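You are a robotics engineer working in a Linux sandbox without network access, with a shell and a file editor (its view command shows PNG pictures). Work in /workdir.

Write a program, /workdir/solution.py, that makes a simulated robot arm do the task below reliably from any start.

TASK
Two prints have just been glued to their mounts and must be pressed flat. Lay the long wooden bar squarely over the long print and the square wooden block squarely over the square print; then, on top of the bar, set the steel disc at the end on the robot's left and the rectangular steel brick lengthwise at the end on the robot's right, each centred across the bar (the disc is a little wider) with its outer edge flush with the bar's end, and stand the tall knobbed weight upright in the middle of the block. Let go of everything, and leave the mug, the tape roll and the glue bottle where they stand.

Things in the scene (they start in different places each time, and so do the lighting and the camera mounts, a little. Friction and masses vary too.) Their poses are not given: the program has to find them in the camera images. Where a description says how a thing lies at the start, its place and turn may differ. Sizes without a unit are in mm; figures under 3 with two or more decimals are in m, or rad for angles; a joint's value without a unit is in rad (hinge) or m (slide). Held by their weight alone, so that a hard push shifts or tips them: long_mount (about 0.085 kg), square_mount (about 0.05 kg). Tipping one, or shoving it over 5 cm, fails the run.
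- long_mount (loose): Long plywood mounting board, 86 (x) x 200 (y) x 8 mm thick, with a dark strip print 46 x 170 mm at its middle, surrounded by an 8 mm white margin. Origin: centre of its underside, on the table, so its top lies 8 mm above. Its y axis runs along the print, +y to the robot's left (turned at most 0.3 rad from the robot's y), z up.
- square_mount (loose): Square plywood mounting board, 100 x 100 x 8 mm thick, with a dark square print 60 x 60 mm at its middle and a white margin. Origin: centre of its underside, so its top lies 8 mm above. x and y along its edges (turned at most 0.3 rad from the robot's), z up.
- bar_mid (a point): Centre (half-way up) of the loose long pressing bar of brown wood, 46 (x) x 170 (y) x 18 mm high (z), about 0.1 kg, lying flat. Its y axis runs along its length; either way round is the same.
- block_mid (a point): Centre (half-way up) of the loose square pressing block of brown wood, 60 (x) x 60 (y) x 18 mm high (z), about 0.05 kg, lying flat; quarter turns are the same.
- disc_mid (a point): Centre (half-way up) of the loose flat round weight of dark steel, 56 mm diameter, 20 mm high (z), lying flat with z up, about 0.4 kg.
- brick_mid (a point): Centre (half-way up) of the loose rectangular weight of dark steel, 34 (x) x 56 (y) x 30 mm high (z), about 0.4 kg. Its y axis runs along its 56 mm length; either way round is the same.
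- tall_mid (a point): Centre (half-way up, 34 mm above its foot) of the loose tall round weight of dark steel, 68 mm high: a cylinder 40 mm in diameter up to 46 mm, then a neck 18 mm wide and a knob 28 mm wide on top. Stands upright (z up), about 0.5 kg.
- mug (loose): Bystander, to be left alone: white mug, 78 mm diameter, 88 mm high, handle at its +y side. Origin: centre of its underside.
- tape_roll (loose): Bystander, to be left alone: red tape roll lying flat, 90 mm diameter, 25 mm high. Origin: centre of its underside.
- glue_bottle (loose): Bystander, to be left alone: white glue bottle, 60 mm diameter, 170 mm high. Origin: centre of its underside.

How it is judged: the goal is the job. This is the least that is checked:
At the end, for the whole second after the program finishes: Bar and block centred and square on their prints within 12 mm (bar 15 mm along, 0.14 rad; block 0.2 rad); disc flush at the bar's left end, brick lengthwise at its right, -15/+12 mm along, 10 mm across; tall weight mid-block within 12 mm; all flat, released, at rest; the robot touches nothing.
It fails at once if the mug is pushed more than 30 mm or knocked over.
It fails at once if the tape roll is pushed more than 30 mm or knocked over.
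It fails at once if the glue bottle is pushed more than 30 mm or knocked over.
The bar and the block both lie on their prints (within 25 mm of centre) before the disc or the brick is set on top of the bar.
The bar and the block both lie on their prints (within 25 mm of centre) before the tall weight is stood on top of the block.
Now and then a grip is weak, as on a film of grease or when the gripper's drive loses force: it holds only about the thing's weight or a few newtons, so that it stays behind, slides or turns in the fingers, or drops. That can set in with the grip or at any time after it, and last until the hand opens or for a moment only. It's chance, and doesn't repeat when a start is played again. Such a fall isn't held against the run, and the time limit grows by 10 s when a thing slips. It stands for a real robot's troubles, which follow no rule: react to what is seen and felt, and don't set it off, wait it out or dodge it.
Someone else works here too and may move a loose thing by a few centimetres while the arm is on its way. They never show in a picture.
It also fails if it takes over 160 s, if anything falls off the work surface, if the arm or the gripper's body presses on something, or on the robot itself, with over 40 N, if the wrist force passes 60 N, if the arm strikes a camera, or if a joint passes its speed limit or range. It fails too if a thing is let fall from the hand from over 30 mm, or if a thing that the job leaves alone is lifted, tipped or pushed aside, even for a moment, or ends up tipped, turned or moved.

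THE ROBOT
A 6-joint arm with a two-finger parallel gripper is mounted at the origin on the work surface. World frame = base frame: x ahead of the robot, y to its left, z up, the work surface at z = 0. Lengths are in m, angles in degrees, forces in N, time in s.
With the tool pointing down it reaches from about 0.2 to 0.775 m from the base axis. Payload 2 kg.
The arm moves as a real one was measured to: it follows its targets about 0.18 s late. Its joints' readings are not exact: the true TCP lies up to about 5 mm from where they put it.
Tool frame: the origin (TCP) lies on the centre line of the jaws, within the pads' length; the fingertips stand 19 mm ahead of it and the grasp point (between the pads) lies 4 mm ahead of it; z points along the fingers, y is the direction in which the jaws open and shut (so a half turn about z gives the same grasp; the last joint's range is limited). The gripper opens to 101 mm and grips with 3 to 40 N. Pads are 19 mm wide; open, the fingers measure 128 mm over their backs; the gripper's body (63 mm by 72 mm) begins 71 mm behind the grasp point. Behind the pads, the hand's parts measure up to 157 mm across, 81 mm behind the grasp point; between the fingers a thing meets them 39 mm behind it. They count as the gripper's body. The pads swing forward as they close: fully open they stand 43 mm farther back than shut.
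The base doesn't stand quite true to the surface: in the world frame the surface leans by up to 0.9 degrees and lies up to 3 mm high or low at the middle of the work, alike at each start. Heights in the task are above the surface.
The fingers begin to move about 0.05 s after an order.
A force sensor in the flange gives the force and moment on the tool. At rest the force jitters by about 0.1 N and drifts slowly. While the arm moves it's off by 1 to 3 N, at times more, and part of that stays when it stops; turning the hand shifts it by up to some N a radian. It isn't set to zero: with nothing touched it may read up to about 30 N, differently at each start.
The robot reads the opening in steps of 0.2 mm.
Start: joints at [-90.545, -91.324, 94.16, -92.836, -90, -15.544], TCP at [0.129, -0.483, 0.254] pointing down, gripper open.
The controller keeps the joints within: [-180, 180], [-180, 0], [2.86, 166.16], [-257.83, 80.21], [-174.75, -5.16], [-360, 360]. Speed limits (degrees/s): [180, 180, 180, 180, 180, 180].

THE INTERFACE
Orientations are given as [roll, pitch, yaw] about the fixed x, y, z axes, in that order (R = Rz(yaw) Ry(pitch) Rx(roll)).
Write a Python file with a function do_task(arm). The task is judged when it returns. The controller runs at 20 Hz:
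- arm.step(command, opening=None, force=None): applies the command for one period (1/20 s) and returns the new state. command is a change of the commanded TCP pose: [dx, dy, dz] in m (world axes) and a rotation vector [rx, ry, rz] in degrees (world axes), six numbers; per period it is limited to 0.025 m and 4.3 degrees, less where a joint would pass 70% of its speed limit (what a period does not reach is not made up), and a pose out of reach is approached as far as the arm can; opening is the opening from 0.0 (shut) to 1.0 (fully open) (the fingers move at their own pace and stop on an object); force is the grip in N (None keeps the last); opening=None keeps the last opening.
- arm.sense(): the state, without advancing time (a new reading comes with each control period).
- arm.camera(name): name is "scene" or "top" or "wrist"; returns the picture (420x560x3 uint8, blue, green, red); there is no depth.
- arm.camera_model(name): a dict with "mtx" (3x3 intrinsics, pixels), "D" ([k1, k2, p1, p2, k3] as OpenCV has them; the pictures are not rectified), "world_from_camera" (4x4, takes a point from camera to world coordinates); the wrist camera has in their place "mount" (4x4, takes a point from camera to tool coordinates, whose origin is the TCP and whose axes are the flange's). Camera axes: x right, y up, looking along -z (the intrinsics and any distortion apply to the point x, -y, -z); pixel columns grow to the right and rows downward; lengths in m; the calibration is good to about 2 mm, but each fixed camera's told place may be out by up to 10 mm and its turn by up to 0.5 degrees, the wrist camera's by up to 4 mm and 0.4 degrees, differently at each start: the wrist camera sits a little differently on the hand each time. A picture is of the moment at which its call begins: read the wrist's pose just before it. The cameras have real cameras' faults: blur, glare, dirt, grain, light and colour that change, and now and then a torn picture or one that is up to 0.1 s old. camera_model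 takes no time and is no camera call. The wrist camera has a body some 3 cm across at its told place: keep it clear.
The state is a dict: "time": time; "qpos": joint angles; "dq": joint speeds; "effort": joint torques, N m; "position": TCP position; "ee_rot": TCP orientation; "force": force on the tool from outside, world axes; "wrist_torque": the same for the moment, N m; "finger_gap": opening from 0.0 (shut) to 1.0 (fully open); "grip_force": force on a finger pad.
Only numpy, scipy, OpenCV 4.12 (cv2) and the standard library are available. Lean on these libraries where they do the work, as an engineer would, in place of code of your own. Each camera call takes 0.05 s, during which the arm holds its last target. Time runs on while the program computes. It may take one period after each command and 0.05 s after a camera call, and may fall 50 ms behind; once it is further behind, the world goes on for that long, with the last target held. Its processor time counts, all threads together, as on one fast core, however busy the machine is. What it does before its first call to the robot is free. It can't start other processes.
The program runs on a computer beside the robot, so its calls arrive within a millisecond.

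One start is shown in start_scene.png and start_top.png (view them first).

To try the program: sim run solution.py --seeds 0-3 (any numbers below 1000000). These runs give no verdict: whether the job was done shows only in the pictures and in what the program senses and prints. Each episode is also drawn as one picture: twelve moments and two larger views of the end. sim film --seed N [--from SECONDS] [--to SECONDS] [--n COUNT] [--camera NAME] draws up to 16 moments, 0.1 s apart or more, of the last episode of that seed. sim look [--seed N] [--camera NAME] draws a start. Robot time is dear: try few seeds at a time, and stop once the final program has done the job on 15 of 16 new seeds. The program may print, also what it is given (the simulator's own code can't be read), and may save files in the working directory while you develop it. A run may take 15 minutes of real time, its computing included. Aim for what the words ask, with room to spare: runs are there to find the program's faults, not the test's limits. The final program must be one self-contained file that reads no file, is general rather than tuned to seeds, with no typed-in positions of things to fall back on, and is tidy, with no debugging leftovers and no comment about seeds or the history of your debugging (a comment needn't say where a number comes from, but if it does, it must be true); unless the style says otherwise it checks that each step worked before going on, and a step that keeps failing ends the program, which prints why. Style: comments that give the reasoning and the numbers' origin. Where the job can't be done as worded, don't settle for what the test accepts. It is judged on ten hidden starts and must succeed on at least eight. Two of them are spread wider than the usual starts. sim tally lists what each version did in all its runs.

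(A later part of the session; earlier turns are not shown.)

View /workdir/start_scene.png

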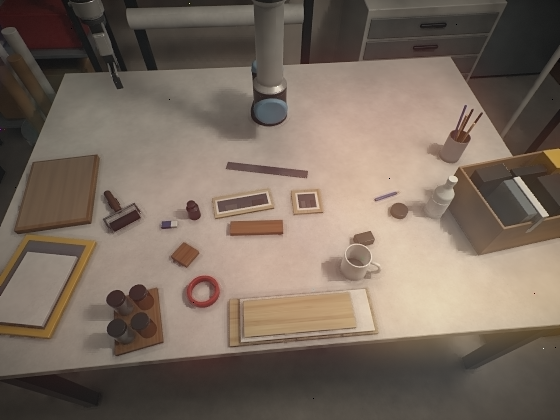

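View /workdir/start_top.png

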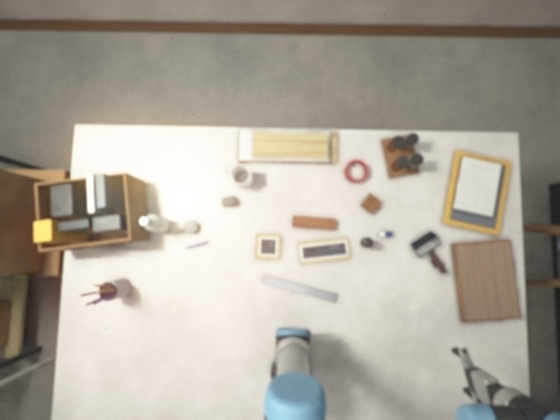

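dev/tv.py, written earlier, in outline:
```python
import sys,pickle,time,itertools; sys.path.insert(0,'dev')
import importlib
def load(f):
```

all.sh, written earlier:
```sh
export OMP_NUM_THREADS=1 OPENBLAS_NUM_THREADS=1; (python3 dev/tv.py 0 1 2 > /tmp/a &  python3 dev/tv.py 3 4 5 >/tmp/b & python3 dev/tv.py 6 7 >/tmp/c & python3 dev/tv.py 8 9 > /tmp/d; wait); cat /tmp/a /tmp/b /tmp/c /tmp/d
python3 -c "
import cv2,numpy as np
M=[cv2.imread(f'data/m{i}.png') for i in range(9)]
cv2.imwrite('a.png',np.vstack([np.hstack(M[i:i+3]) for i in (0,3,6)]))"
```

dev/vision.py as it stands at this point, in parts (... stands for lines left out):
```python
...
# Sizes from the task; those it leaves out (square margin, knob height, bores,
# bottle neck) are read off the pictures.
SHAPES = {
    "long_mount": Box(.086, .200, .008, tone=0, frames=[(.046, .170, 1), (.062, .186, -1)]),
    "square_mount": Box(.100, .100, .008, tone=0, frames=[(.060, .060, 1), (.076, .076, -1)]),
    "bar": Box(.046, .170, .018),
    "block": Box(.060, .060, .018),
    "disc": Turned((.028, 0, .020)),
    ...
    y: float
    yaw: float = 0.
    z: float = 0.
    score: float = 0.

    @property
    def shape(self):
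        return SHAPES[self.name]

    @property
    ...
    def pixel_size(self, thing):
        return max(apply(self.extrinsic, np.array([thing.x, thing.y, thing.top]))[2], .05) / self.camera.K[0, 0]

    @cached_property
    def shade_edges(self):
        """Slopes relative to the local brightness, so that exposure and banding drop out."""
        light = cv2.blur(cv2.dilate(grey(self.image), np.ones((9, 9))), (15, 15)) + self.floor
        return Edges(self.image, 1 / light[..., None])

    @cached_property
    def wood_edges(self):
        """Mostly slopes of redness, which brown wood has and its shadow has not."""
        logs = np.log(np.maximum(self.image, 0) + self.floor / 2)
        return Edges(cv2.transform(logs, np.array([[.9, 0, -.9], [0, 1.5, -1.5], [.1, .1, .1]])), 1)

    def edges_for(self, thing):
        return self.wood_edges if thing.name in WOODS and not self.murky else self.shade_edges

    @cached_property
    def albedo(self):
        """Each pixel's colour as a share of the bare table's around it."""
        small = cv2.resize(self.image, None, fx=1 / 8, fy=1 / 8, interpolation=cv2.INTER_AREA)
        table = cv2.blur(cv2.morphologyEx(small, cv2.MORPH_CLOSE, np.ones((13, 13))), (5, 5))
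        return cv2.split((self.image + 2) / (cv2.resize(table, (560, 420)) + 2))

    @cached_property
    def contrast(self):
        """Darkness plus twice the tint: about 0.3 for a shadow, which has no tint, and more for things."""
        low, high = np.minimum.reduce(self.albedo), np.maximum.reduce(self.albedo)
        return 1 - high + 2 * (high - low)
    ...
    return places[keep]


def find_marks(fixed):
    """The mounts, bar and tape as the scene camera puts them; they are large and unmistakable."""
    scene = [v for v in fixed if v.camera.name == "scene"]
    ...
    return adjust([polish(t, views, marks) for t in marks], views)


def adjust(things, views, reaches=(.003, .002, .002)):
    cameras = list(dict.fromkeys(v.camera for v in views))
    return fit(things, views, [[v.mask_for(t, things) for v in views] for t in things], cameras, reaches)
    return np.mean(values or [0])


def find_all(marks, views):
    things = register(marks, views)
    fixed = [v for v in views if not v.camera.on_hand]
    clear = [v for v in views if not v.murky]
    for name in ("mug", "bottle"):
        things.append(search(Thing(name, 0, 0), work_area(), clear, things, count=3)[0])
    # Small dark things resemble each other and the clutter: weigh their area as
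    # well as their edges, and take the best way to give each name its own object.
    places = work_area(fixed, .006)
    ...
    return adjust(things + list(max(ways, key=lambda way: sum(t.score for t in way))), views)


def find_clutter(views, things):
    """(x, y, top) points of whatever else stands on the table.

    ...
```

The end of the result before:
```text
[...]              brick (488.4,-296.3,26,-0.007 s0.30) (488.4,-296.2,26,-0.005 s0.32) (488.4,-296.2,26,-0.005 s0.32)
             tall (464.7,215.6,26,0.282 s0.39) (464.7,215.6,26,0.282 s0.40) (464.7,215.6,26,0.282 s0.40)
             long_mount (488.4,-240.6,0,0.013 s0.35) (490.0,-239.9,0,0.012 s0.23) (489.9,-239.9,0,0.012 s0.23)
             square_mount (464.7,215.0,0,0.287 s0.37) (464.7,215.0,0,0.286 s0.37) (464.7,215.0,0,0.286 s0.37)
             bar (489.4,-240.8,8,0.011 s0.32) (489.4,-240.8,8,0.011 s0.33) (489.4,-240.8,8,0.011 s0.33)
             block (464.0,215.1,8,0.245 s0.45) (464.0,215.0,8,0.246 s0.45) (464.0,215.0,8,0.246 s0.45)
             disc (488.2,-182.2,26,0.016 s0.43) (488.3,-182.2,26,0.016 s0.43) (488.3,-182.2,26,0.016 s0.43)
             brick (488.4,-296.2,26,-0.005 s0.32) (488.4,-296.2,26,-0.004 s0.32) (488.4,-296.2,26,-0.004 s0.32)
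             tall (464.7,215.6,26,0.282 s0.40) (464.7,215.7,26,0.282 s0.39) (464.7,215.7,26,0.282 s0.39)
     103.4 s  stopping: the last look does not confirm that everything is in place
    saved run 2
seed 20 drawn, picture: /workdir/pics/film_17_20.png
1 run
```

```bash
cd /workdir; cat > dev/rp.py <<'E'
import sys,glob; sys.path.insert(0,'dev')
from tv import *
def loadrun(i,fix=True):
    d=pickle.load(open(f'data/run_{i}.pk','rb')); cams={n:V.Camera(n,m) for n,m in d['models'].items()}
    ims=np.concatenate([np.load(f'data/run_{i}_{k}.npy') for k in range((len(d['shots'])+39)//40)])
    if fix and d['snap']:
        for n in cams: cams[n].fix=d['snap'][0][3][n]
    S=d['shots']; views=[]; k=0
    while k<len(S):
        n=3 if S[k][0]=='wrist' else 4
        v=V.View(cams[S[k][0]],ims[k:k+n],S[k+n-1][1]); v.end=k+n; v.st=S[k+n-1][1]; views.append(v); k+=n
    snaps=[(names,[V.Thing(*t) for t in th],[v for v in views if v.end in(end,end-3)]) for end,names,th,_ in d['snap']]
    return d,cams,views,snaps
def crop(v,th,t,half=.13,size=500):
    h=half/v.pixel_size(t); k=max(1,round(size/2/h)); im=cv2.copyMakeBorder(draw(v,th,k),900,900,900,900,0); u,w=(v.project(np.array([t.x,t.y,t.top]))*k+900).astype(int); h=int(h*k)
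    return cv2.resize(im[w-h:w+h,u-h:u+h],(size,size))
E
cat > /tmp/x.py <<'E'
import sys; sys.path.insert(0,'dev')
from rp import *
rows=[]
for i in (0,1,2):
    d,cams,views,snaps=loadrun(i); print([c.fix*1e3 for c in cams.values()])
    r=[]
    for names,th,vs in [s for s in snaps if 'long_mount' in s[0]][:2]:
        t=[t for t in th if t.name=='long_mount'][0]
        r+=[crop(v,th,t) for v in vs]
    rows.append(np.hstack(r))
cv2.imwrite('a.png',np.vstack(rows))
d,cams,views,snaps=loadrun(1); th=V.find_all(V.find_marks(views[:2]),views[:7])
cv2.imwrite('b.png',np.vstack([np.hstack([draw(v,th,1) for v in views[2:5]]),np.hstack([draw(v,th,1) for v in views[5:7]]+[crop(views[0],th,th[0],.25,560)[70:490]])]))
E
python3 /tmp/x.py
```

View /workdir/a.png

View /workdir/b.png

```text
[array([-1.3,  5.3,  2.8, -1.1, -0.2, -0.6]), array([-5.3,  4. ,  5.4, -1.8, -2.9,  1.3]), array([-1. ,  0.7,  1.8, -0.9,  0.4, -0.4])]
[array([ 4.6,  0.9,  5.1,  2.2,  1.3, -0.2]), array([1.7, 0.2, 2.9, 0. , 0.4, 1.8]), array([ 0.5,  0.3,  4.3,  0.2,  1.8, -3. ])]
[array([-3.1,  0.1,  4.1, -2.6, -0.7,  4.8]), array([ 3.3,  0.8,  0.5,  0.1,  2.1, -3. ]), array([ 0.3,  1. ,  1.3, -1.5, -0.1, -1.5])]
```

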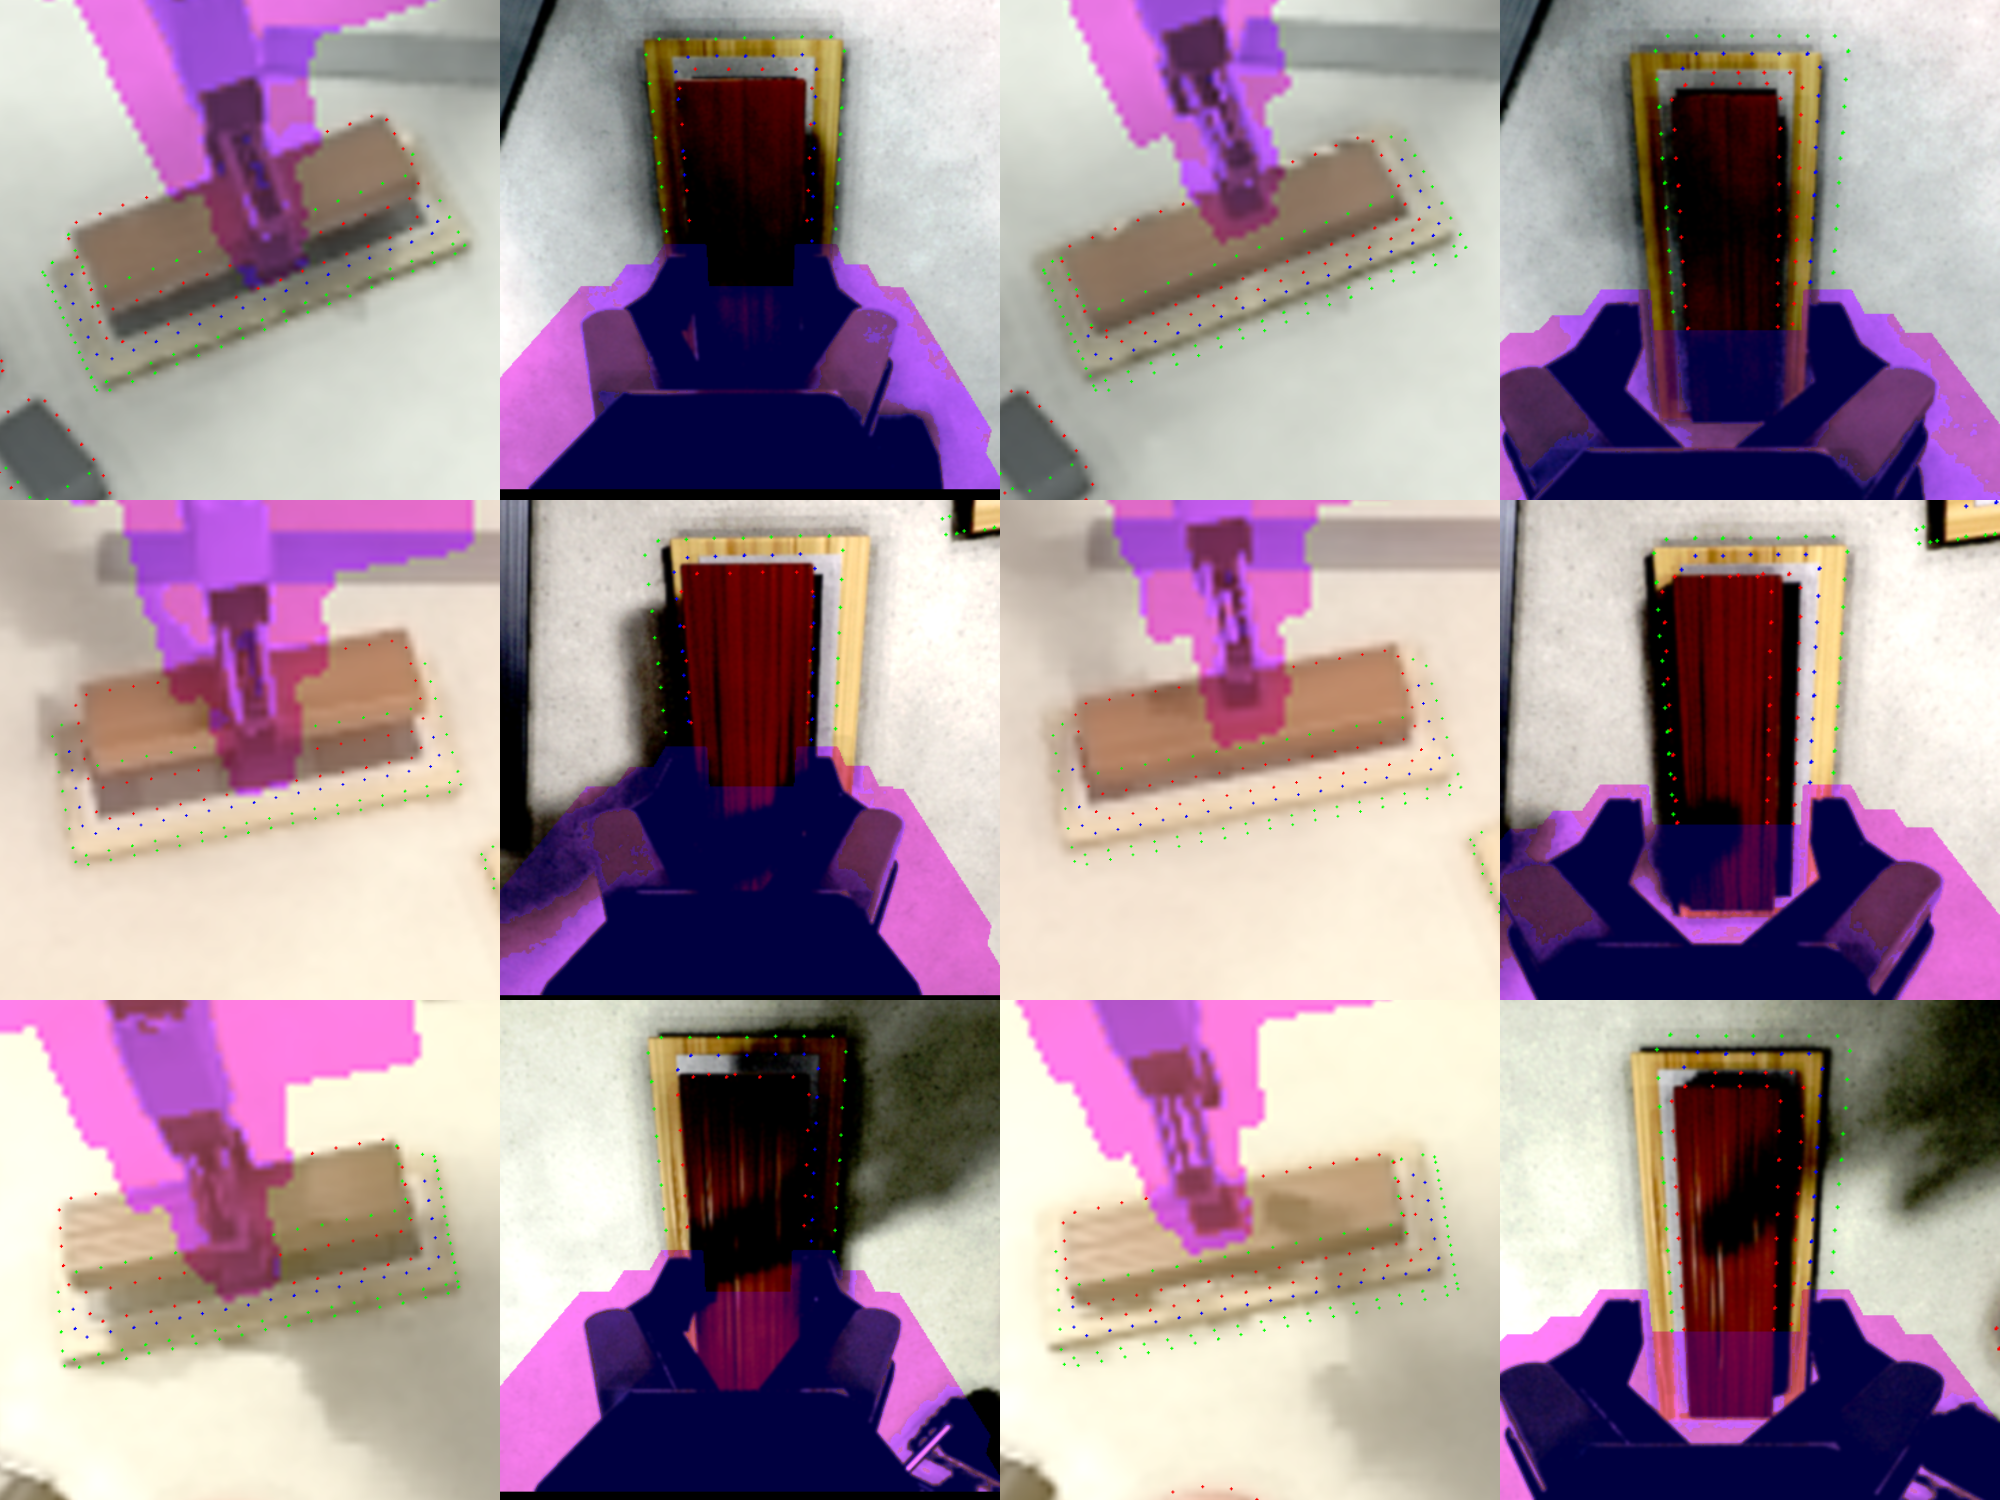

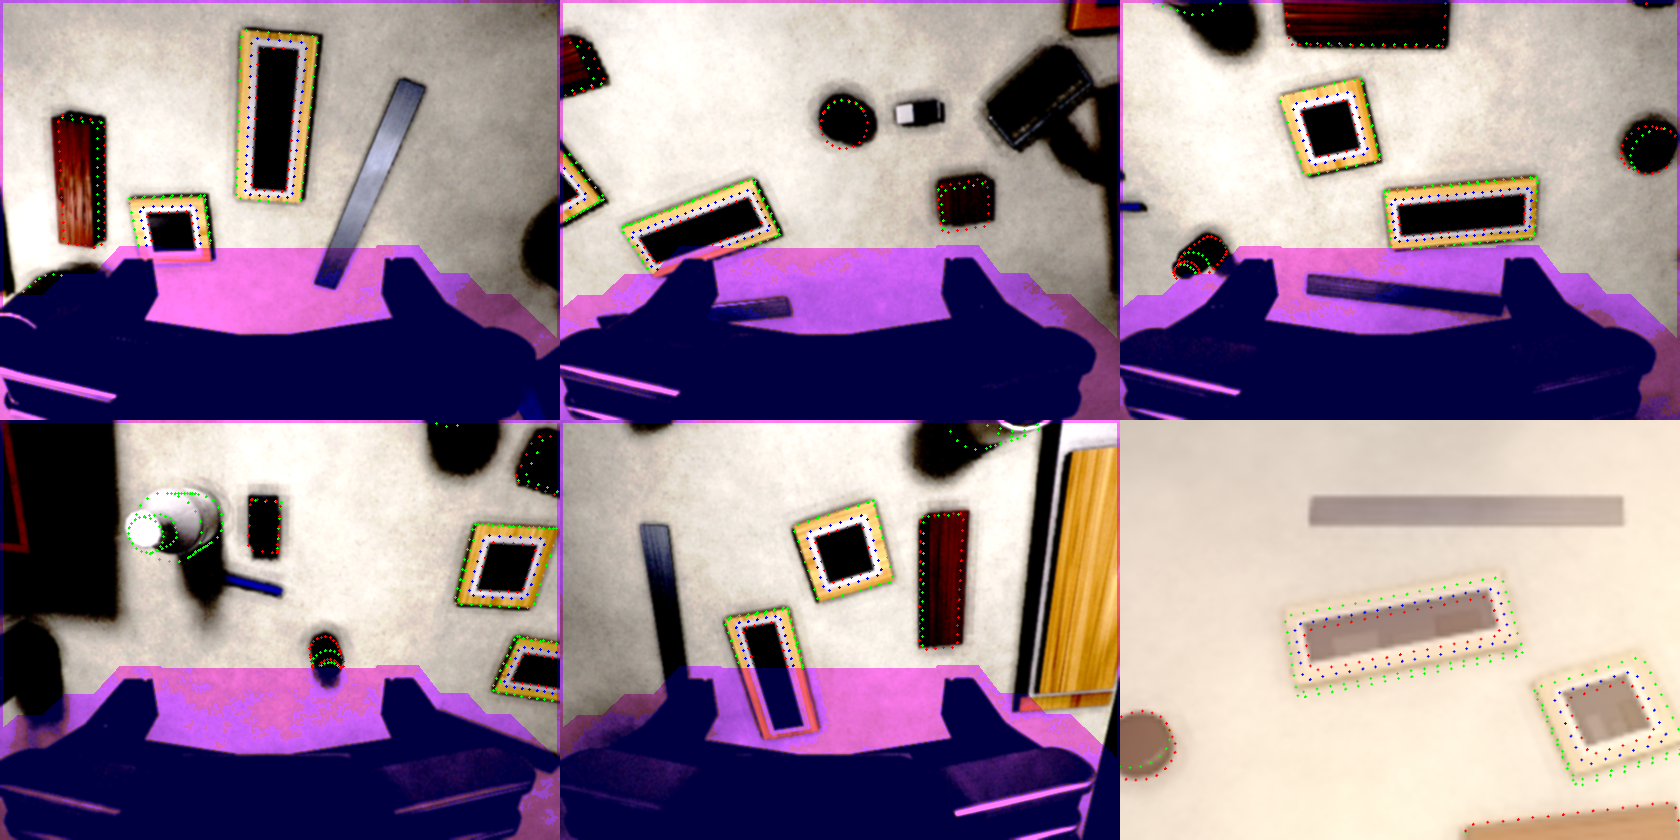

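```bash
cd /workdir; cat > dev/ed.py <<'E'
class Ed:
    def __init__(s,f): s.f=f; s.s=open(f).read()
    def rep(s,a,b):
        assert s.s.count(a)==1,(s.s.count(a),a)
        s.s=s.s.replace(a,b)
    def cut(s,a,b,new):
        i=s.s.index(a); j=s.s.index(b,i) if b else len(s.s); s.s=s.s[:i]+new+s.s[j:]
    def save(s): open(s.f,'w').write(s.s)
E
python3 - <<'E'
import sys; sys.path.insert(0,'dev')
from ed import Ed
e=Ed('dev/vision.py')
e.cut('    "long_mount": Box','    "bar": Box','''    "long_mount": Box(.086, .200, .008, frames=[(.046, .170, 1), (.062, .186, -1)]),
    "square_mount": Box(.100, .100, .008, frames=[(.060, .060, 1), (.076, .076, -1)]),
    "long_mount covered": Box(.086, .200, .008, frames=[(.062, .186, -1)]),
    "square_mount covered": Box(.100, .100, .008, frames=[(.076, .076, -1)]),
''')
e.rep('''    score: float = 0.

''','''    score: float = 0.
    form: str = ""  # names a variant in SHAPES

''')
e.rep("return SHAPES[self.name]",'return SHAPES[f"{self.name} {self.form}".strip()]')
e.cut('    @cached_property\n    def wood_edges','    @cached_property\n    def albedo','''    @cached_property
    def logs(self):
        return np.log(np.maximum(self.image, 0) + self.floor / 2)

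    @cached_property
    def wood_edges(self):
        """Mostly slopes of redness, which brown wood has and its shadow has not."""
        return Edges(cv2.transform(self.logs, np.array([[.9, 0, -.9], [0, 1.5, -1.5], [.1, .1, .1]])), 1)

    @cached_property
    def mount_edges(self):
        """Slopes of yellowness and of blue, in which table, plywood, margin and print alternate."""
        return Edges(cv2.transform(self.logs, np.array([[1.5, 0, -1.5], [1.5, -1.5, 0], [1., 0, 0]])), 1)

    def edges_for(self, thing):
        if thing.name in MOUNTS:
            return self.mount_edges
        return self.wood_edges if thing.name in WOODS and not self.murky else self.shade_edges

''')
e.cut('def find_marks','def adjust','''def find_mounts(fixed):
    """The mounts as the scene camera puts them; they are large and unmistakable."""
    scene = [v for v in fixed if v.camera.name == "scene"]
    mounts = []
    for name in MOUNTS:  # they are turned by 0.3 rad at most
        mounts.append(search(Thing(name, 0, 0), work_area(fixed), scene, mounts, count=3, turn=.5)[0])
    return mounts


def register(rough, views):
    """Correct the cameras' told poses with the mounts, and return these refitted.

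    The hand's camera is the link to the robot.  A fixed camera may put things
    20 mm off, too far for the edge fit, so it is first shifted by the mean
    disagreement.
    """
    hand = [v for v in views if v.camera.on_hand]
    mounts = [search(t, around(t, .030), hand, count=3, turn=.02)[0] for t in rough]
    for view in views:
        if not view.camera.on_hand:
            apart = [search(t, around(t, .030), [view], count=3, turn=.02)[0].xy - t.xy for t in mounts]
            view.camera.fix[:3] += view.extrinsic[:3, :2] @ np.mean(apart, axis=0)
            view.aim()
    return adjust(mounts, views, (.005, .004, .004, .003, .003, .002))


''')
e.cut('def find_all','    # Small dark','''def find_all(mounts, views):
    things = register(mounts, views)
    fixed = [v for v in views if not v.camera.on_hand]
    clear = [v for v in views if not v.murky]
    for name in ("bar", "tape", "mug", "bottle"):
        places = work_area(fixed if name == "bar" else ())  # the others' middles look like the table
        things.append(search(Thing(name, 0, 0), places, clear, things, count=3)[0])
    things = adjust(things, views)
''')
e.rep('def find_clutter','''def vanished_edges(before, after):
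    """How many strong edge pixels of the work area are gone in a later view of the same camera."""
    area = np.zeros((420, 560), np.uint8)
    area.flat[pixel_index(before.project(np.c_[work_area(), np.zeros(len(work_area()))]))] = 1
    area = cv2.dilate(area, np.ones((5, 5))) & before.clear_mask() & after.clear_mask()
    old, new = (np.hypot(*cv2.split(v.shade_edges.map)[:2]) for v in (before, after))
    return int(((old > .7) & (cv2.dilate(new, np.ones((3, 3))) < .25) & (area > 0)).sum())


def find_clutter''')
e.save()
e=Ed('dev/tv.py'); e.rep('find_marks','find_mounts'); e.save()
E
bash dev/all.sh > /tmp/all; grep -E "==|mount|bar" /tmp/all | cut -c1-190
cat > /tmp/x.py <<'E'
import sys; sys.path.insert(0,'dev')
from rp import *
from dataclasses import replace
f=lambda t:f'({t.x*1e3:.1f},{t.y*1e3:.1f},{t.yaw:.3f} s{t.score:.2f})'
for i in (0,1,2):
    d,cams,views,snaps=loadrun(i,False); T={t.name:t for t in V.find_all(V.find_mounts(views[:2]),views[:7])}; print(i,[c.fix*1e3 for c in cams.values()]); print([(n,f(t)) for n,t in T.items()])
    for v in views: v.aim()
    print('vanish',[V.vanished_edges(views[0],s[2][0]) for s in snaps[:3]])
    for names,th,vs in snaps:
        for n in names:
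            if n not in V.MOUNTS: continue
            old=replace(T[n],form='covered' if len(names)>1 else '')
            m=[[v.mask_for(old,th) for v in vs]]
            print(n,old.form,f(old),f(V.fit([old],vs,m,reaches=(.003,.002,.002))[0]),[f(t) for t in V.search(old,V.around(old,.07),vs,th,count=2,turn=.6)],[ '%.2f'%V.support(old,[v],[k])[0][0] for v,k in zip(vs,m[0])])
E
python3 /tmp/x.py
```

```text
== 0 murky False t 0.30 19.92 ('scene', array([ 2.1,  0.1, 11.2,  1.7,  4.9, -2.7])) ('top', array([-2. , -3.2,  4.1,  1.4, -0.2,  3.2])) ('wrist', array([ 1.3,  2.2,  4. , -0.8,  2. ,  3.5]
long_mount   0.457 +0.167 -0.24 s=0.62/0.00 alt=0.00 riv=0.00 s0.48(-0.5,+0.4) t0.20(-0.4,+0.9) w0.67(+0.3,-0.7) w0.77(-0.0,-0.1) w0.92(-0.1,+0.0) w0.72(+0.1,+0.3)
square_mount 0.431 -0.068 -0.27 s=0.58/0.00 alt=0.00 riv=0.00 s0.47(-0.2,+0.4) t0.19(+0.3,+2.2) w0.92(+0.1,+0.1)
bar          0.684 +0.050 -0.03 s=0.58/0.00 alt=0.00 riv=0.00 s0.58(-0.4,-0.3) t0.28(-1.4,-1.0) w0.59(+0.1,+0.8) w0.79(+0.2,+0.3) w0.67(-0.3,-0.4)
== 1 murky False t 0.30 17.08 ('scene', array([-1.5, -5.6,  4. ,  3.5, -0.8, -1.6])) ('top', array([-3. ,  5.7,  5.5, -2.6, -1.2,  2.7])) ('wrist', array([-0.1, -0.8,  5.7,  0.5,  1.6, -3.2]
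long_mount   0.530 +0.091 -0.25 s=0.66/0.00 alt=0.00 riv=0.00 s0.59(-0.3,-0.1) t0.20(-1.4,+0.3) w0.76(-0.0,+0.0) w0.73(+0.1,+0.0) w0.91(+0.1,+0.1)
square_mount 0.451 -0.169 -0.20 s=0.53/0.00 alt=0.00 riv=0.00 s0.53(-0.1,+0.2) t0.22(+0.4,+1.4) w0.73(+0.0,-0.1)
bar          0.656 -0.055 -0.03 s=0.56/0.00 alt=0.00 riv=0.00 s0.48(-0.3,+0.1) t0.32(+0.5,+0.0) w0.70(-0.0,-0.3) w0.74(+0.1,+0.1)
== 2 murky True t 0.11 7.17 ('scene', array([-2. ,  0.5,  2.6,  1.5, -3.3, -2.2])) ('top', array([ 0.3,  1.2,  5.8, -0.7, -0.2,  4.2])) ('wrist', array([ 0.7, -1.8,  3.5,  3.3,  1.3,  2.8]))
long_mount   0.549 -0.190 -0.13 s=0.62/0.00 alt=0.00 riv=0.00 s0.68(-0.1,+0.6) t0.21(+0.3,-1.2) w0.70(+0.2,-0.5) w0.72(-0.1,-0.2)
square_mount 0.441 +0.135 -0.28 s=0.59/0.00 alt=0.00 riv=0.00 s0.51(-0.3,-0.1) t0.17(+2.0,-3.0) w0.73(+0.2,-0.3) w0.85(-0.2,+0.6)
bar          0.678 -0.042 -0.03 s=0.45/0.00 alt=0.00 riv=0.00 s0.60(+0.2,-0.2) t0.23(+0.8,-0.2) w0.45(-0.7,+0.5) w0.42(-0.6,+0.3)
== 3 murky True t 0.26 9.20 ('scene', array([-1.3,  5.7,  5.3, -0.3,  1. , -1.9])) ('top', array([-6.2,  4. ,  4.3, -1.3, -3.4,  0.4])) ('wrist', array([-1.5,  1.1,  1.9, -1. , -1. , -0.1]))
long_mount   0.391 -0.203 +0.27 s=0.45/0.00 alt=0.00 riv=0.00 s0.49(-0.3,+0.9) t0.17(+1.8,+1.3)
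square_mount 0.421 +0.050 -0.06 s=0.57/0.00 alt=0.00 riv=0.00 s0.59(-0.4,-0.2) t0.24(+0.8,-0.9) w0.76(+0.1,+0.6)
bar          0.565 -0.061 -0.08 s=0.44/0.00 alt=0.00 riv=0.00 s0.55(+0.5,-0.0) t0.40(+0.0,-0.9) w0.49(-0.5,+0.1) w0.38(-0.1,-0.1)
== 4 murky False t 0.30 18.14 ('scene', array([ 0.4,  2.3, 10.5, -0.4, -1.6, -0.5])) ('top', array([ 6. , -0. ,  2.1,  0.3,  2.4,  0.2])) ('wrist', array([ 0.1,  0.7,  1.3, -0.2, -0.6,  0.6]
long_mount   0.506 -0.241 +0.05 s=0.61/0.00 alt=0.00 riv=0.00 s0.61(-0.3,+0.4) t0.18(+2.7,-1.3) w0.72(+0.0,-0.4) w0.71(-0.1,-0.0) w0.77(+0.1,+0.3)
square_mount 0.404 +0.143 -0.20 s=0.64/0.00 alt=0.00 riv=0.00 s0.70(-0.2,+0.5) t0.26(+1.4,-2.6) w0.68(-0.4,+0.3) w0.70(-0.0,-0.4)
bar          0.628 -0.007 -0.03 s=0.60/0.00 alt=0.00 riv=0.00 s0.58(+0.2,-0.2) t0.32(-2.0,-0.3) w0.71(-0.1,+0.7) w0.69(+0.4,-0.1)
== 5 murky True t 0.15 7.78 ('scene', array([-0.6,  4.3, 10.2, -2.5, -0.1,  1.3])) ('top', array([-5.8,  2.5,  6.7, -1.1, -2.9,  1.8])) ('wrist', array([-0.3, -0.4,  0.1,  0.7, -1.6,  0.6]))
long_mount   0.492 -0.122 -0.19 s=0.58/0.00 alt=0.00 riv=0.00 s0.57(-0.3,-0.3) t0.21(-1.0,+1.6) w0.71(+0.2,+0.1) w0.72(+0.4,-0.1)
square_mount 0.523 +0.082 -0.23 s=0.59/0.00 alt=0.00 riv=0.00 s0.53(+0.3,-0.4) t0.24(+0.1,+1.2) w0.68(-0.2,-0.2) w0.66(-0.0,+0.1) w0.79(-0.3,+0.3)
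bar          0.631 -0.085 -0.18 s=0.45/0.00 alt=0.00 riv=0.00 s0.56(-0.1,+0.1) t0.34(-0.5,-0.5) w0.48(+1.2,-2.1) w0.48(+1.4,-2.2)
== 6 murky False t 0.27 17.94 ('scene', array([ 3.9,  6.5, 13.4,  1.1,  4.5,  0. ])) ('top', array([ 3.4,  4.4,  5.8, -2. ,  1.6,  0.9])) ('wrist', array([-0.3,  2.6,  1.5, -1.1,  2. ,  1.5]
long_mount   0.409 -0.246 -0.09 s=0.61/0.00 alt=0.00 riv=0.00 s0.63(-0.3,-0.1) t0.22(+1.5,+0.6) w0.72(+0.2,-0.3) w0.76(-0.0,+0.3)
square_mount 0.579 +0.100 +0.21 s=0.67/0.00 alt=0.00 riv=0.00 s0.67(-0.5,-0.4) t0.26(+1.1,+0.7) w0.89(-0.0,+0.1) w0.72(+0.1,+0.2) w0.70(-0.1,+0.1) w0.72(+0.2,-0.1)
bar          0.718 -0.073 -0.15 s=0.63/0.00 alt=0.00 riv=0.00 s0.57(+0.3,+0.0) t0.46(-0.5,-0.3) w0.80(+0.1,-0.1) w0.78(+0.1,+0.0)
== 7 murky True t 0.31 10.00 ('scene', array([-2.5,  1.1,  4. , -2.1, -0.9,  6. ])) ('top', array([ 2.7,  0.5,  0.7,  0.3,  1.8, -2.6])) ('wrist', array([ 0.5,  0.8,  1. , -1.2, -0.4, -1.4])
long_mount   0.489 -0.242 +0.02 s=0.55/0.00 alt=0.00 riv=0.00 s0.50(-0.2,-0.2) t0.16(+0.9,-0.9) w0.71(-0.1,+0.0) w0.68(-0.1,+0.4)
square_mount 0.464 +0.216 +0.29 s=0.64/0.00 alt=0.00 riv=0.00 s0.61(-0.4,-0.3) t0.20(+0.6,+0.4) w0.87(-0.2,-0.3) w0.79(+0.0,+0.0) w0.69(-0.2,+0.2) w0.74(+0.4,+0.2)
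bar          0.596 +0.025 -0.08 s=0.47/0.00 alt=0.00 riv=0.00 s0.63(+0.2,+0.0) t0.40(+0.9,+0.6) w0.36(-1.1,-0.1) w0.33(-0.6,-0.3) w0.38(-0.8,-0.8)
== 8 murky True t 0.32 9.06 ('scene', array([ 1.2, -4.4,  7.4,  2.7,  1.5,  0.4])) ('top', array([ 4. ,  4.6,  4.9, -2.3,  1.6,  3.1])) ('wrist', array([ 1. , -0.7,  3. ,  0.9,  2.5, -2.3]))
long_mount   0.456 -0.084 +0.09 s=0.51/0.00 alt=0.00 riv=0.00 s0.47(-0.1,+0.5) t0.13(-0.4,-0.5) w0.72(-0.1,+1.7)
square_mount 0.571 +0.083 +0.20 s=0.62/0.00 alt=0.00 riv=0.00 s0.57(-0.0,-0.2) t0.16(+0.2,-1.7) w0.86(-0.2,-0.7) w0.73(+0.1,+0.4) w0.67(-0.2,+1.3)
bar          0.695 +0.035 -0.01 s=0.47/0.00 alt=0.00 riv=0.00 s0.60(-0.1,+0.0) t0.48(-0.6,-0.6) w0.29(+0.3,+2.1) w0.43(+0.1,+1.8)
== 9 murky False t 0.32 16.96 ('scene', array([ 2.3, -2.4, 10.3,  0.7,  1.7,  2.1])) ('top', array([ 1.7,  2.8,  5.1, -1.9,  1.3,  4.7])) ('wrist', array([ 0.9,  1.6,  0.3, -2.6,  1.8,  2.8]
long_mount   0.518 +0.040 -0.23 s=0.60/0.00 alt=0.00 riv=0.00 s0.46(-0.3,-0.2) t0.18(-0.2,+0.7) w0.74(+0.1,+0.0) w0.71(+0.1,+0.1) w0.87(-0.1,-0.2)
square_mount 0.428 -0.136 -0.16 s=0.54/0.00 alt=0.00 riv=0.00 s0.49(-0.2,-0.3) t0.18(-0.8,+1.8)
bar          0.632 -0.072 -0.19 s=0.57/0.00 alt=0.00 riv=0.00 s0.57(+0.0,-0.0) t0.43(-0.3,-1.0) w0.65(+0.0,-0.2) w0.70(+0.0,+0.2)
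0 [array([-0.6,  4.4,  8. , -0.6,  0.9, -1.7]), array([-6.3,  4.4,  4.1, -1.7, -3.5,  0.1]), array([-1.5,  1.6,  2.4, -1.4, -1.4, -0.8])]
[('long_mount', '(392.1,-203.3,0.272 s0.50)'), ('square_mount', '(421.5,49.0,-0.058 s0.61)'), ('bar', '(565.8,-62.0,-0.075 s0.44)'), ('tape', '(760.6,-250.7,0.000 s0.54)'), ('mug', '(737.1,238.9,0.000 s0.47)'), ('bottle', '(525.5,510.8,0.000 s0.35)'), ('block', '(530.7,393.1,-0.514 s0.44)'), ('disc', '(517.3,285.8,0.000 s0.50)'), ('brick', '(511.7,-314.8,-1.071 s0.52)'), ('tall', '(433.8,-358.0,0.000 s0.47)')]
vanish [25, 27, 283]
long_mount  (392.1,-203.3,0.272 s0.50) (391.6,-203.3,0.277 s0.41) ['(391.6,-203.3,0.277 s0.42)', '(387.4,-188.5,0.276 s0.30)'] ['0.33', '0.31']
long_mount covered (392.1,-203.3,0.272 s0.50) (391.7,-203.4,0.277 s0.44) ['(391.6,-203.4,0.277 s0.44)', '(382.6,-171.6,0.273 s0.36)'] ['0.34', '0.31']
long_mount  (392.1,-203.3,0.272 s0.50) (391.7,-203.3,0.279 s0.44) ['(391.7,-203.3,0.279 s0.44)', '(387.4,-188.6,0.278 s0.32)'] ['0.37', '0.34']
long_mount  (392.1,-203.3,0.272 s0.50) (391.8,-203.4,0.277 s0.42) ['(391.8,-203.4,0.277 s0.42)', '(389.4,-195.7,0.273 s0.32)'] ['0.35', '0.34']
long_mount covered (392.1,-203.3,0.272 s0.50) (391.8,-203.5,0.278 s0.46) ['(391.7,-203.5,0.277 s0.46)', '(383.1,-173.2,0.274 s0.36)'] ['0.34', '0.34']
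long_mount  (392.1,-203.3,0.272 s0.50) (391.8,-203.4,0.279 s0.44) ['(391.8,-203.4,0.279 s0.44)', '(393.0,-193.7,0.210 s0.25)'] ['0.35', '0.35']
long_mount  (392.1,-203.3,0.272 s0.50) (392.0,-203.6,0.278 s0.42) ['(392.0,-203.6,0.278 s0.42)', '(392.8,-196.9,0.204 s0.27)'] ['0.34', '0.35']
long_mount covered (392.1,-203.3,0.272 s0.50) (392.0,-203.5,0.278 s0.45) ['(392.0,-203.6,0.278 s0.45)', '(384.5,-177.7,0.275 s0.38)'] ['0.36', '0.39']
long_mount  (392.1,-203.3,0.272 s0.50) (392.0,-203.6,0.279 s0.43) ['(391.9,-203.6,0.279 s0.43)', '(387.6,-188.9,0.277 s0.32)'] ['0.34', '0.36']
long_mount  (392.1,-203.3,0.272 s0.50) (392.1,-203.7,0.278 s0.43) ['(392.1,-203.7,0.278 s0.43)', '(392.9,-197.1,0.205 s0.28)'] ['0.35', '0.38']
long_mount covered (392.1,-203.3,0.272 s0.50) (392.0,-203.7,0.276 s0.45) ['(392.0,-203.7,0.276 s0.45)', '(382.6,-170.7,0.273 s0.38)'] ['0.33', '0.42']
long_mount  (392.1,-203.3,0.272 s0.50) (392.1,-203.8,0.279 s0.43) ['(392.1,-203.8,0.279 s0.43)', '(387.8,-188.9,0.277 s0.33)'] ['0.34', '0.35']
long_mount  (392.1,-203.3,0.272 s0.50) (392.2,-203.8,0.277 s0.43) ['(392.2,-203.8,0.277 s0.43)', '(392.9,-197.1,0.205 s0.26)'] ['0.35', '0.38']
long_mount covered (392.1,-203.3,0.272 s0.50) (392.2,-203.8,0.278 s0.46) ['(392.2,-203.8,0.278 s0.46)', '(382.7,-170.5,0.275 s0.38)'] ['0.35', '0.44']
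1 [array([ 1.4, -4.7,  9.1,  3.1,  1.4,  0.9]), array([ 3.6,  5. ,  5.1, -2.5,  1.5,  3.7]), array([ 0.7,  0. ,  2.5,  0. ,  2.1, -3.2])]
[('long_mount', '(456.9,-84.9,0.091 s0.59)'), ('square_mount', '(571.9,82.5,0.202 s0.61)'), ('bar', '(696.4,35.2,-0.012 s0.45)'), ('tape', '(760.1,-266.0,0.000 s0.50)'), ('mug', '(743.4,225.6,0.000 s0.42)'), ('bottle', '(535.5,469.2,0.000 s0.29)'), ('block', '(408.8,-436.9,-0.068 s0.41)'), ('disc', '(553.8,-312.0,0.000 s0.62)'), ('brick', '(551.4,389.0,-1.414 s0.49)'), ('tall', '(409.3,269.7,0.000 s0.49)')]
vanish [3, 3, 144]
long_mount  (456.9,-84.9,0.091 s0.59) (457.0,-85.6,0.090 s0.47) ['(457.0,-85.9,0.090 s0.47)', '(457.9,-96.6,0.089 s0.36)'] ['0.39', '0.33']
long_mount covered (456.9,-84.9,0.091 s0.59) (457.5,-85.9,0.093 s0.43) ['(457.5,-85.9,0.093 s0.42)', '(458.5,-96.4,0.094 s0.32)'] ['0.34', '0.24']
long_mount  (456.9,-84.9,0.091 s0.59) (457.3,-85.6,0.088 s0.44) ['(457.4,-85.9,0.088 s0.44)', '(458.1,-92.8,0.089 s0.33)'] ['0.35', '0.27']
long_mount  (456.9,-84.9,0.091 s0.59) (457.2,-85.2,0.089 s0.45) ['(457.3,-86.0,0.090 s0.46)', '(456.9,-79.6,0.091 s0.37)'] ['0.38', '0.33']
long_mount covered (456.9,-84.9,0.091 s0.59) (457.6,-85.8,0.092 s0.43) ['(457.6,-85.9,0.092 s0.43)', '(458.5,-93.0,0.094 s0.33)'] ['0.34', '0.22']
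long_mount  (456.9,-84.9,0.091 s0.59) (457.5,-85.8,0.087 s0.44) ['(457.6,-86.1,0.087 s0.44)', '(458.2,-93.2,0.088 s0.34)'] ['0.35', '0.24']
long_mount  (456.9,-84.9,0.091 s0.59) (457.4,-85.3,0.088 s0.45) ['(457.6,-86.2,0.088 s0.46)', '(457.1,-79.5,0.089 s0.38)'] ['0.38', '0.28']
long_mount covered (456.9,-84.9,0.091 s0.59) (457.8,-85.9,0.090 s0.42) ['(460.3,-85.8,0.079 s0.35)', '(458.6,-93.0,0.093 s0.32)'] ['0.32', '0.16']
long_mount  (456.9,-84.9,0.091 s0.59) (457.6,-85.6,0.085 s0.42) ['(457.8,-86.2,0.086 s0.44)', '(457.5,-80.0,0.089 s0.33)'] ['0.35', '0.20']
long_mount  (456.9,-84.9,0.091 s0.59) (457.6,-85.1,0.087 s0.44) ['(457.8,-86.2,0.087 s0.46)', '(457.3,-79.6,0.087 s0.38)'] ['0.37', '0.24']
long_mount covered (456.9,-84.9,0.091 s0.59) (458.0,-86.1,0.090 s0.41) ['(458.0,-86.1,0.090 s0.41)', '(458.8,-93.1,0.091 s0.31)'] ['0.31', '0.10']
long_mount  (456.9,-84.9,0.091 s0.59) (457.8,-85.3,0.084 s0.41) ['(457.9,-85.7,0.084 s0.41)', '(457.6,-79.7,0.085 s0.35)'] ['0.35', '0.16']
long_mount  (456.9,-84.9,0.091 s0.59) (457.8,-85.2,0.084 s0.44) ['(458.0,-86.3,0.085 s0.47)', '(456.7,-71.6,0.087 s0.34)'] ['0.37', '0.19']
long_mount covered (456.9,-84.9,0.091 s0.59) (458.2,-86.2,0.088 s0.42) ['(458.3,-86.2,0.089 s0.42)', '(458.9,-91.4,0.090 s0.33)'] ['0.31', '0.04']
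2 [array([-3.1,  0.2,  4.8, -2.5, -0.4,  5.4]), array([ 3.1,  2.7, -0.1, -1.2,  2.2, -1.9]), array([ 0.1,  0.8,  0.7, -0.8,  0. , -1.3])]
[('long_mount', '(489.0,-242.0,0.014 s0.57)'), ('square_mount', '(463.9,215.3,0.290 s0.62)'), ('bar', '(596.8,24.6,-0.088 s0.42)'), ('tape', '(687.1,-274.1,0.000 s0.47)'), ('mug', '(732.6,251.9,0.000 s0.49)'), ('bottle', '(541.6,497.3,0.000 s0.33)'), ('block', '(615.0,290.3,0.448 s0.48)'), ('disc', '(379.8,442.7,0.000 s0.66)'), ('brick', '(397.8,-414.1,0.221 s0.51)'), ('tall', '(502.1,-465.7,0.000 s0.47)')]
vanish [169, 149, 262]
long_mount  (489.0,-242.0,0.014 s0.57) (489.5,-241.0,0.016 s0.39) ['(489.6,-240.8,0.017 s0.39)', '(489.6,-237.2,0.016 s0.35)'] ['0.31', '0.28']
long_mount covered (489.0,-242.0,0.014 s0.57) (489.7,-241.0,0.017 s0.42) ['(489.6,-241.0,0.016 s0.42)', '(489.3,-214.9,0.018 s0.32)'] ['0.29', '0.30']
long_mount  (489.0,-242.0,0.014 s0.57) (489.9,-240.6,0.017 s0.38) ['(490.0,-240.3,0.018 s0.37)', '(489.9,-233.7,0.016 s0.31)'] ['0.27', '0.27']
long_mount  (489.0,-242.0,0.014 s0.57) (489.8,-241.1,0.017 s0.38) ['(489.8,-241.0,0.018 s0.38)', '(493.4,-232.4,0.071 s0.24)'] ['0.31', '0.26']
long_mount covered (489.0,-242.0,0.014 s0.57) (489.8,-241.0,0.017 s0.41) ['(489.8,-241.0,0.017 s0.40)', '(489.3,-207.9,0.020 s0.32)'] ['0.28', '0.28']
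square_mount  (463.9,215.3,0.290 s0.62) (464.4,215.7,0.283 s0.53) ['(464.4,215.8,0.282 s0.53)', '(468.7,217.0,0.284 s0.43)'] ['0.46', '0.36']
square_mount covered (463.9,215.3,0.290 s0.62) (464.6,215.5,0.285 s0.50) ['(464.7,215.5,0.285 s0.51)', '(469.6,216.8,0.287 s0.46)'] ['0.39', '0.46']
long_mount covered (489.0,-242.0,0.014 s0.57) (489.3,-241.3,0.018 s0.42) ['(489.4,-241.1,0.018 s0.42)', '(493.4,-246.6,0.070 s0.28)'] ['0.28', '0.47']
long_mount covered (489.0,-242.0,0.014 s0.57) (488.7,-241.4,0.015 s0.45) ['(488.7,-241.3,0.015 s0.44)', '(488.6,-239.7,0.015 s0.40)'] ['0.27', '0.58']
square_mount covered (463.9,215.3,0.290 s0.62) (463.8,215.4,0.290 s0.49) ['(463.8,215.6,0.290 s0.52)', '(469.2,217.6,0.283 s0.40)'] ['0.41', '0.45']
long_mount covered (489.0,-242.0,0.014 s0.57) (489.7,-241.0,0.013 s0.36) ['(489.9,-241.1,0.012 s0.36)', '(489.9,-240.7,0.011 s0.35)'] ['0.28', '0.31']
square_mount covered (463.9,215.3,0.290 s0.62) (464.1,214.5,0.291 s0.48) ['(464.1,214.4,0.291 s0.48)', '(470.0,216.2,0.296 s0.40)'] ['0.41', '0.42']
long_mount covered (489.0,-242.0,0.014 s0.57) (489.7,-241.1,0.013 s0.37) ['(489.8,-241.1,0.012 s0.37)', '(489.8,-240.7,0.012 s0.37)'] ['0.28', '0.33']
square_mount covered (463.9,215.3,0.290 s0.62) (464.1,214.5,0.292 s0.48) ['(464.1,214.5,0.293 s0.48)', '(469.7,216.1,0.295 s0.40)'] ['0.41', '0.42']
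long_mount covered (489.0,-242.0,0.014 s0.57) (489.7,-241.1,0.013 s0.36) ['(489.9,-241.1,0.012 s0.37)', '(489.8,-240.8,0.012 s0.36)'] ['0.28', '0.32']
square_mount covered (463.9,215.3,0.290 s0.62) (464.1,214.5,0.291 s0.49) ['(464.1,214.5,0.291 s0.49)', '(468.9,215.7,0.292 s0.41)'] ['0.41', '0.43']
```

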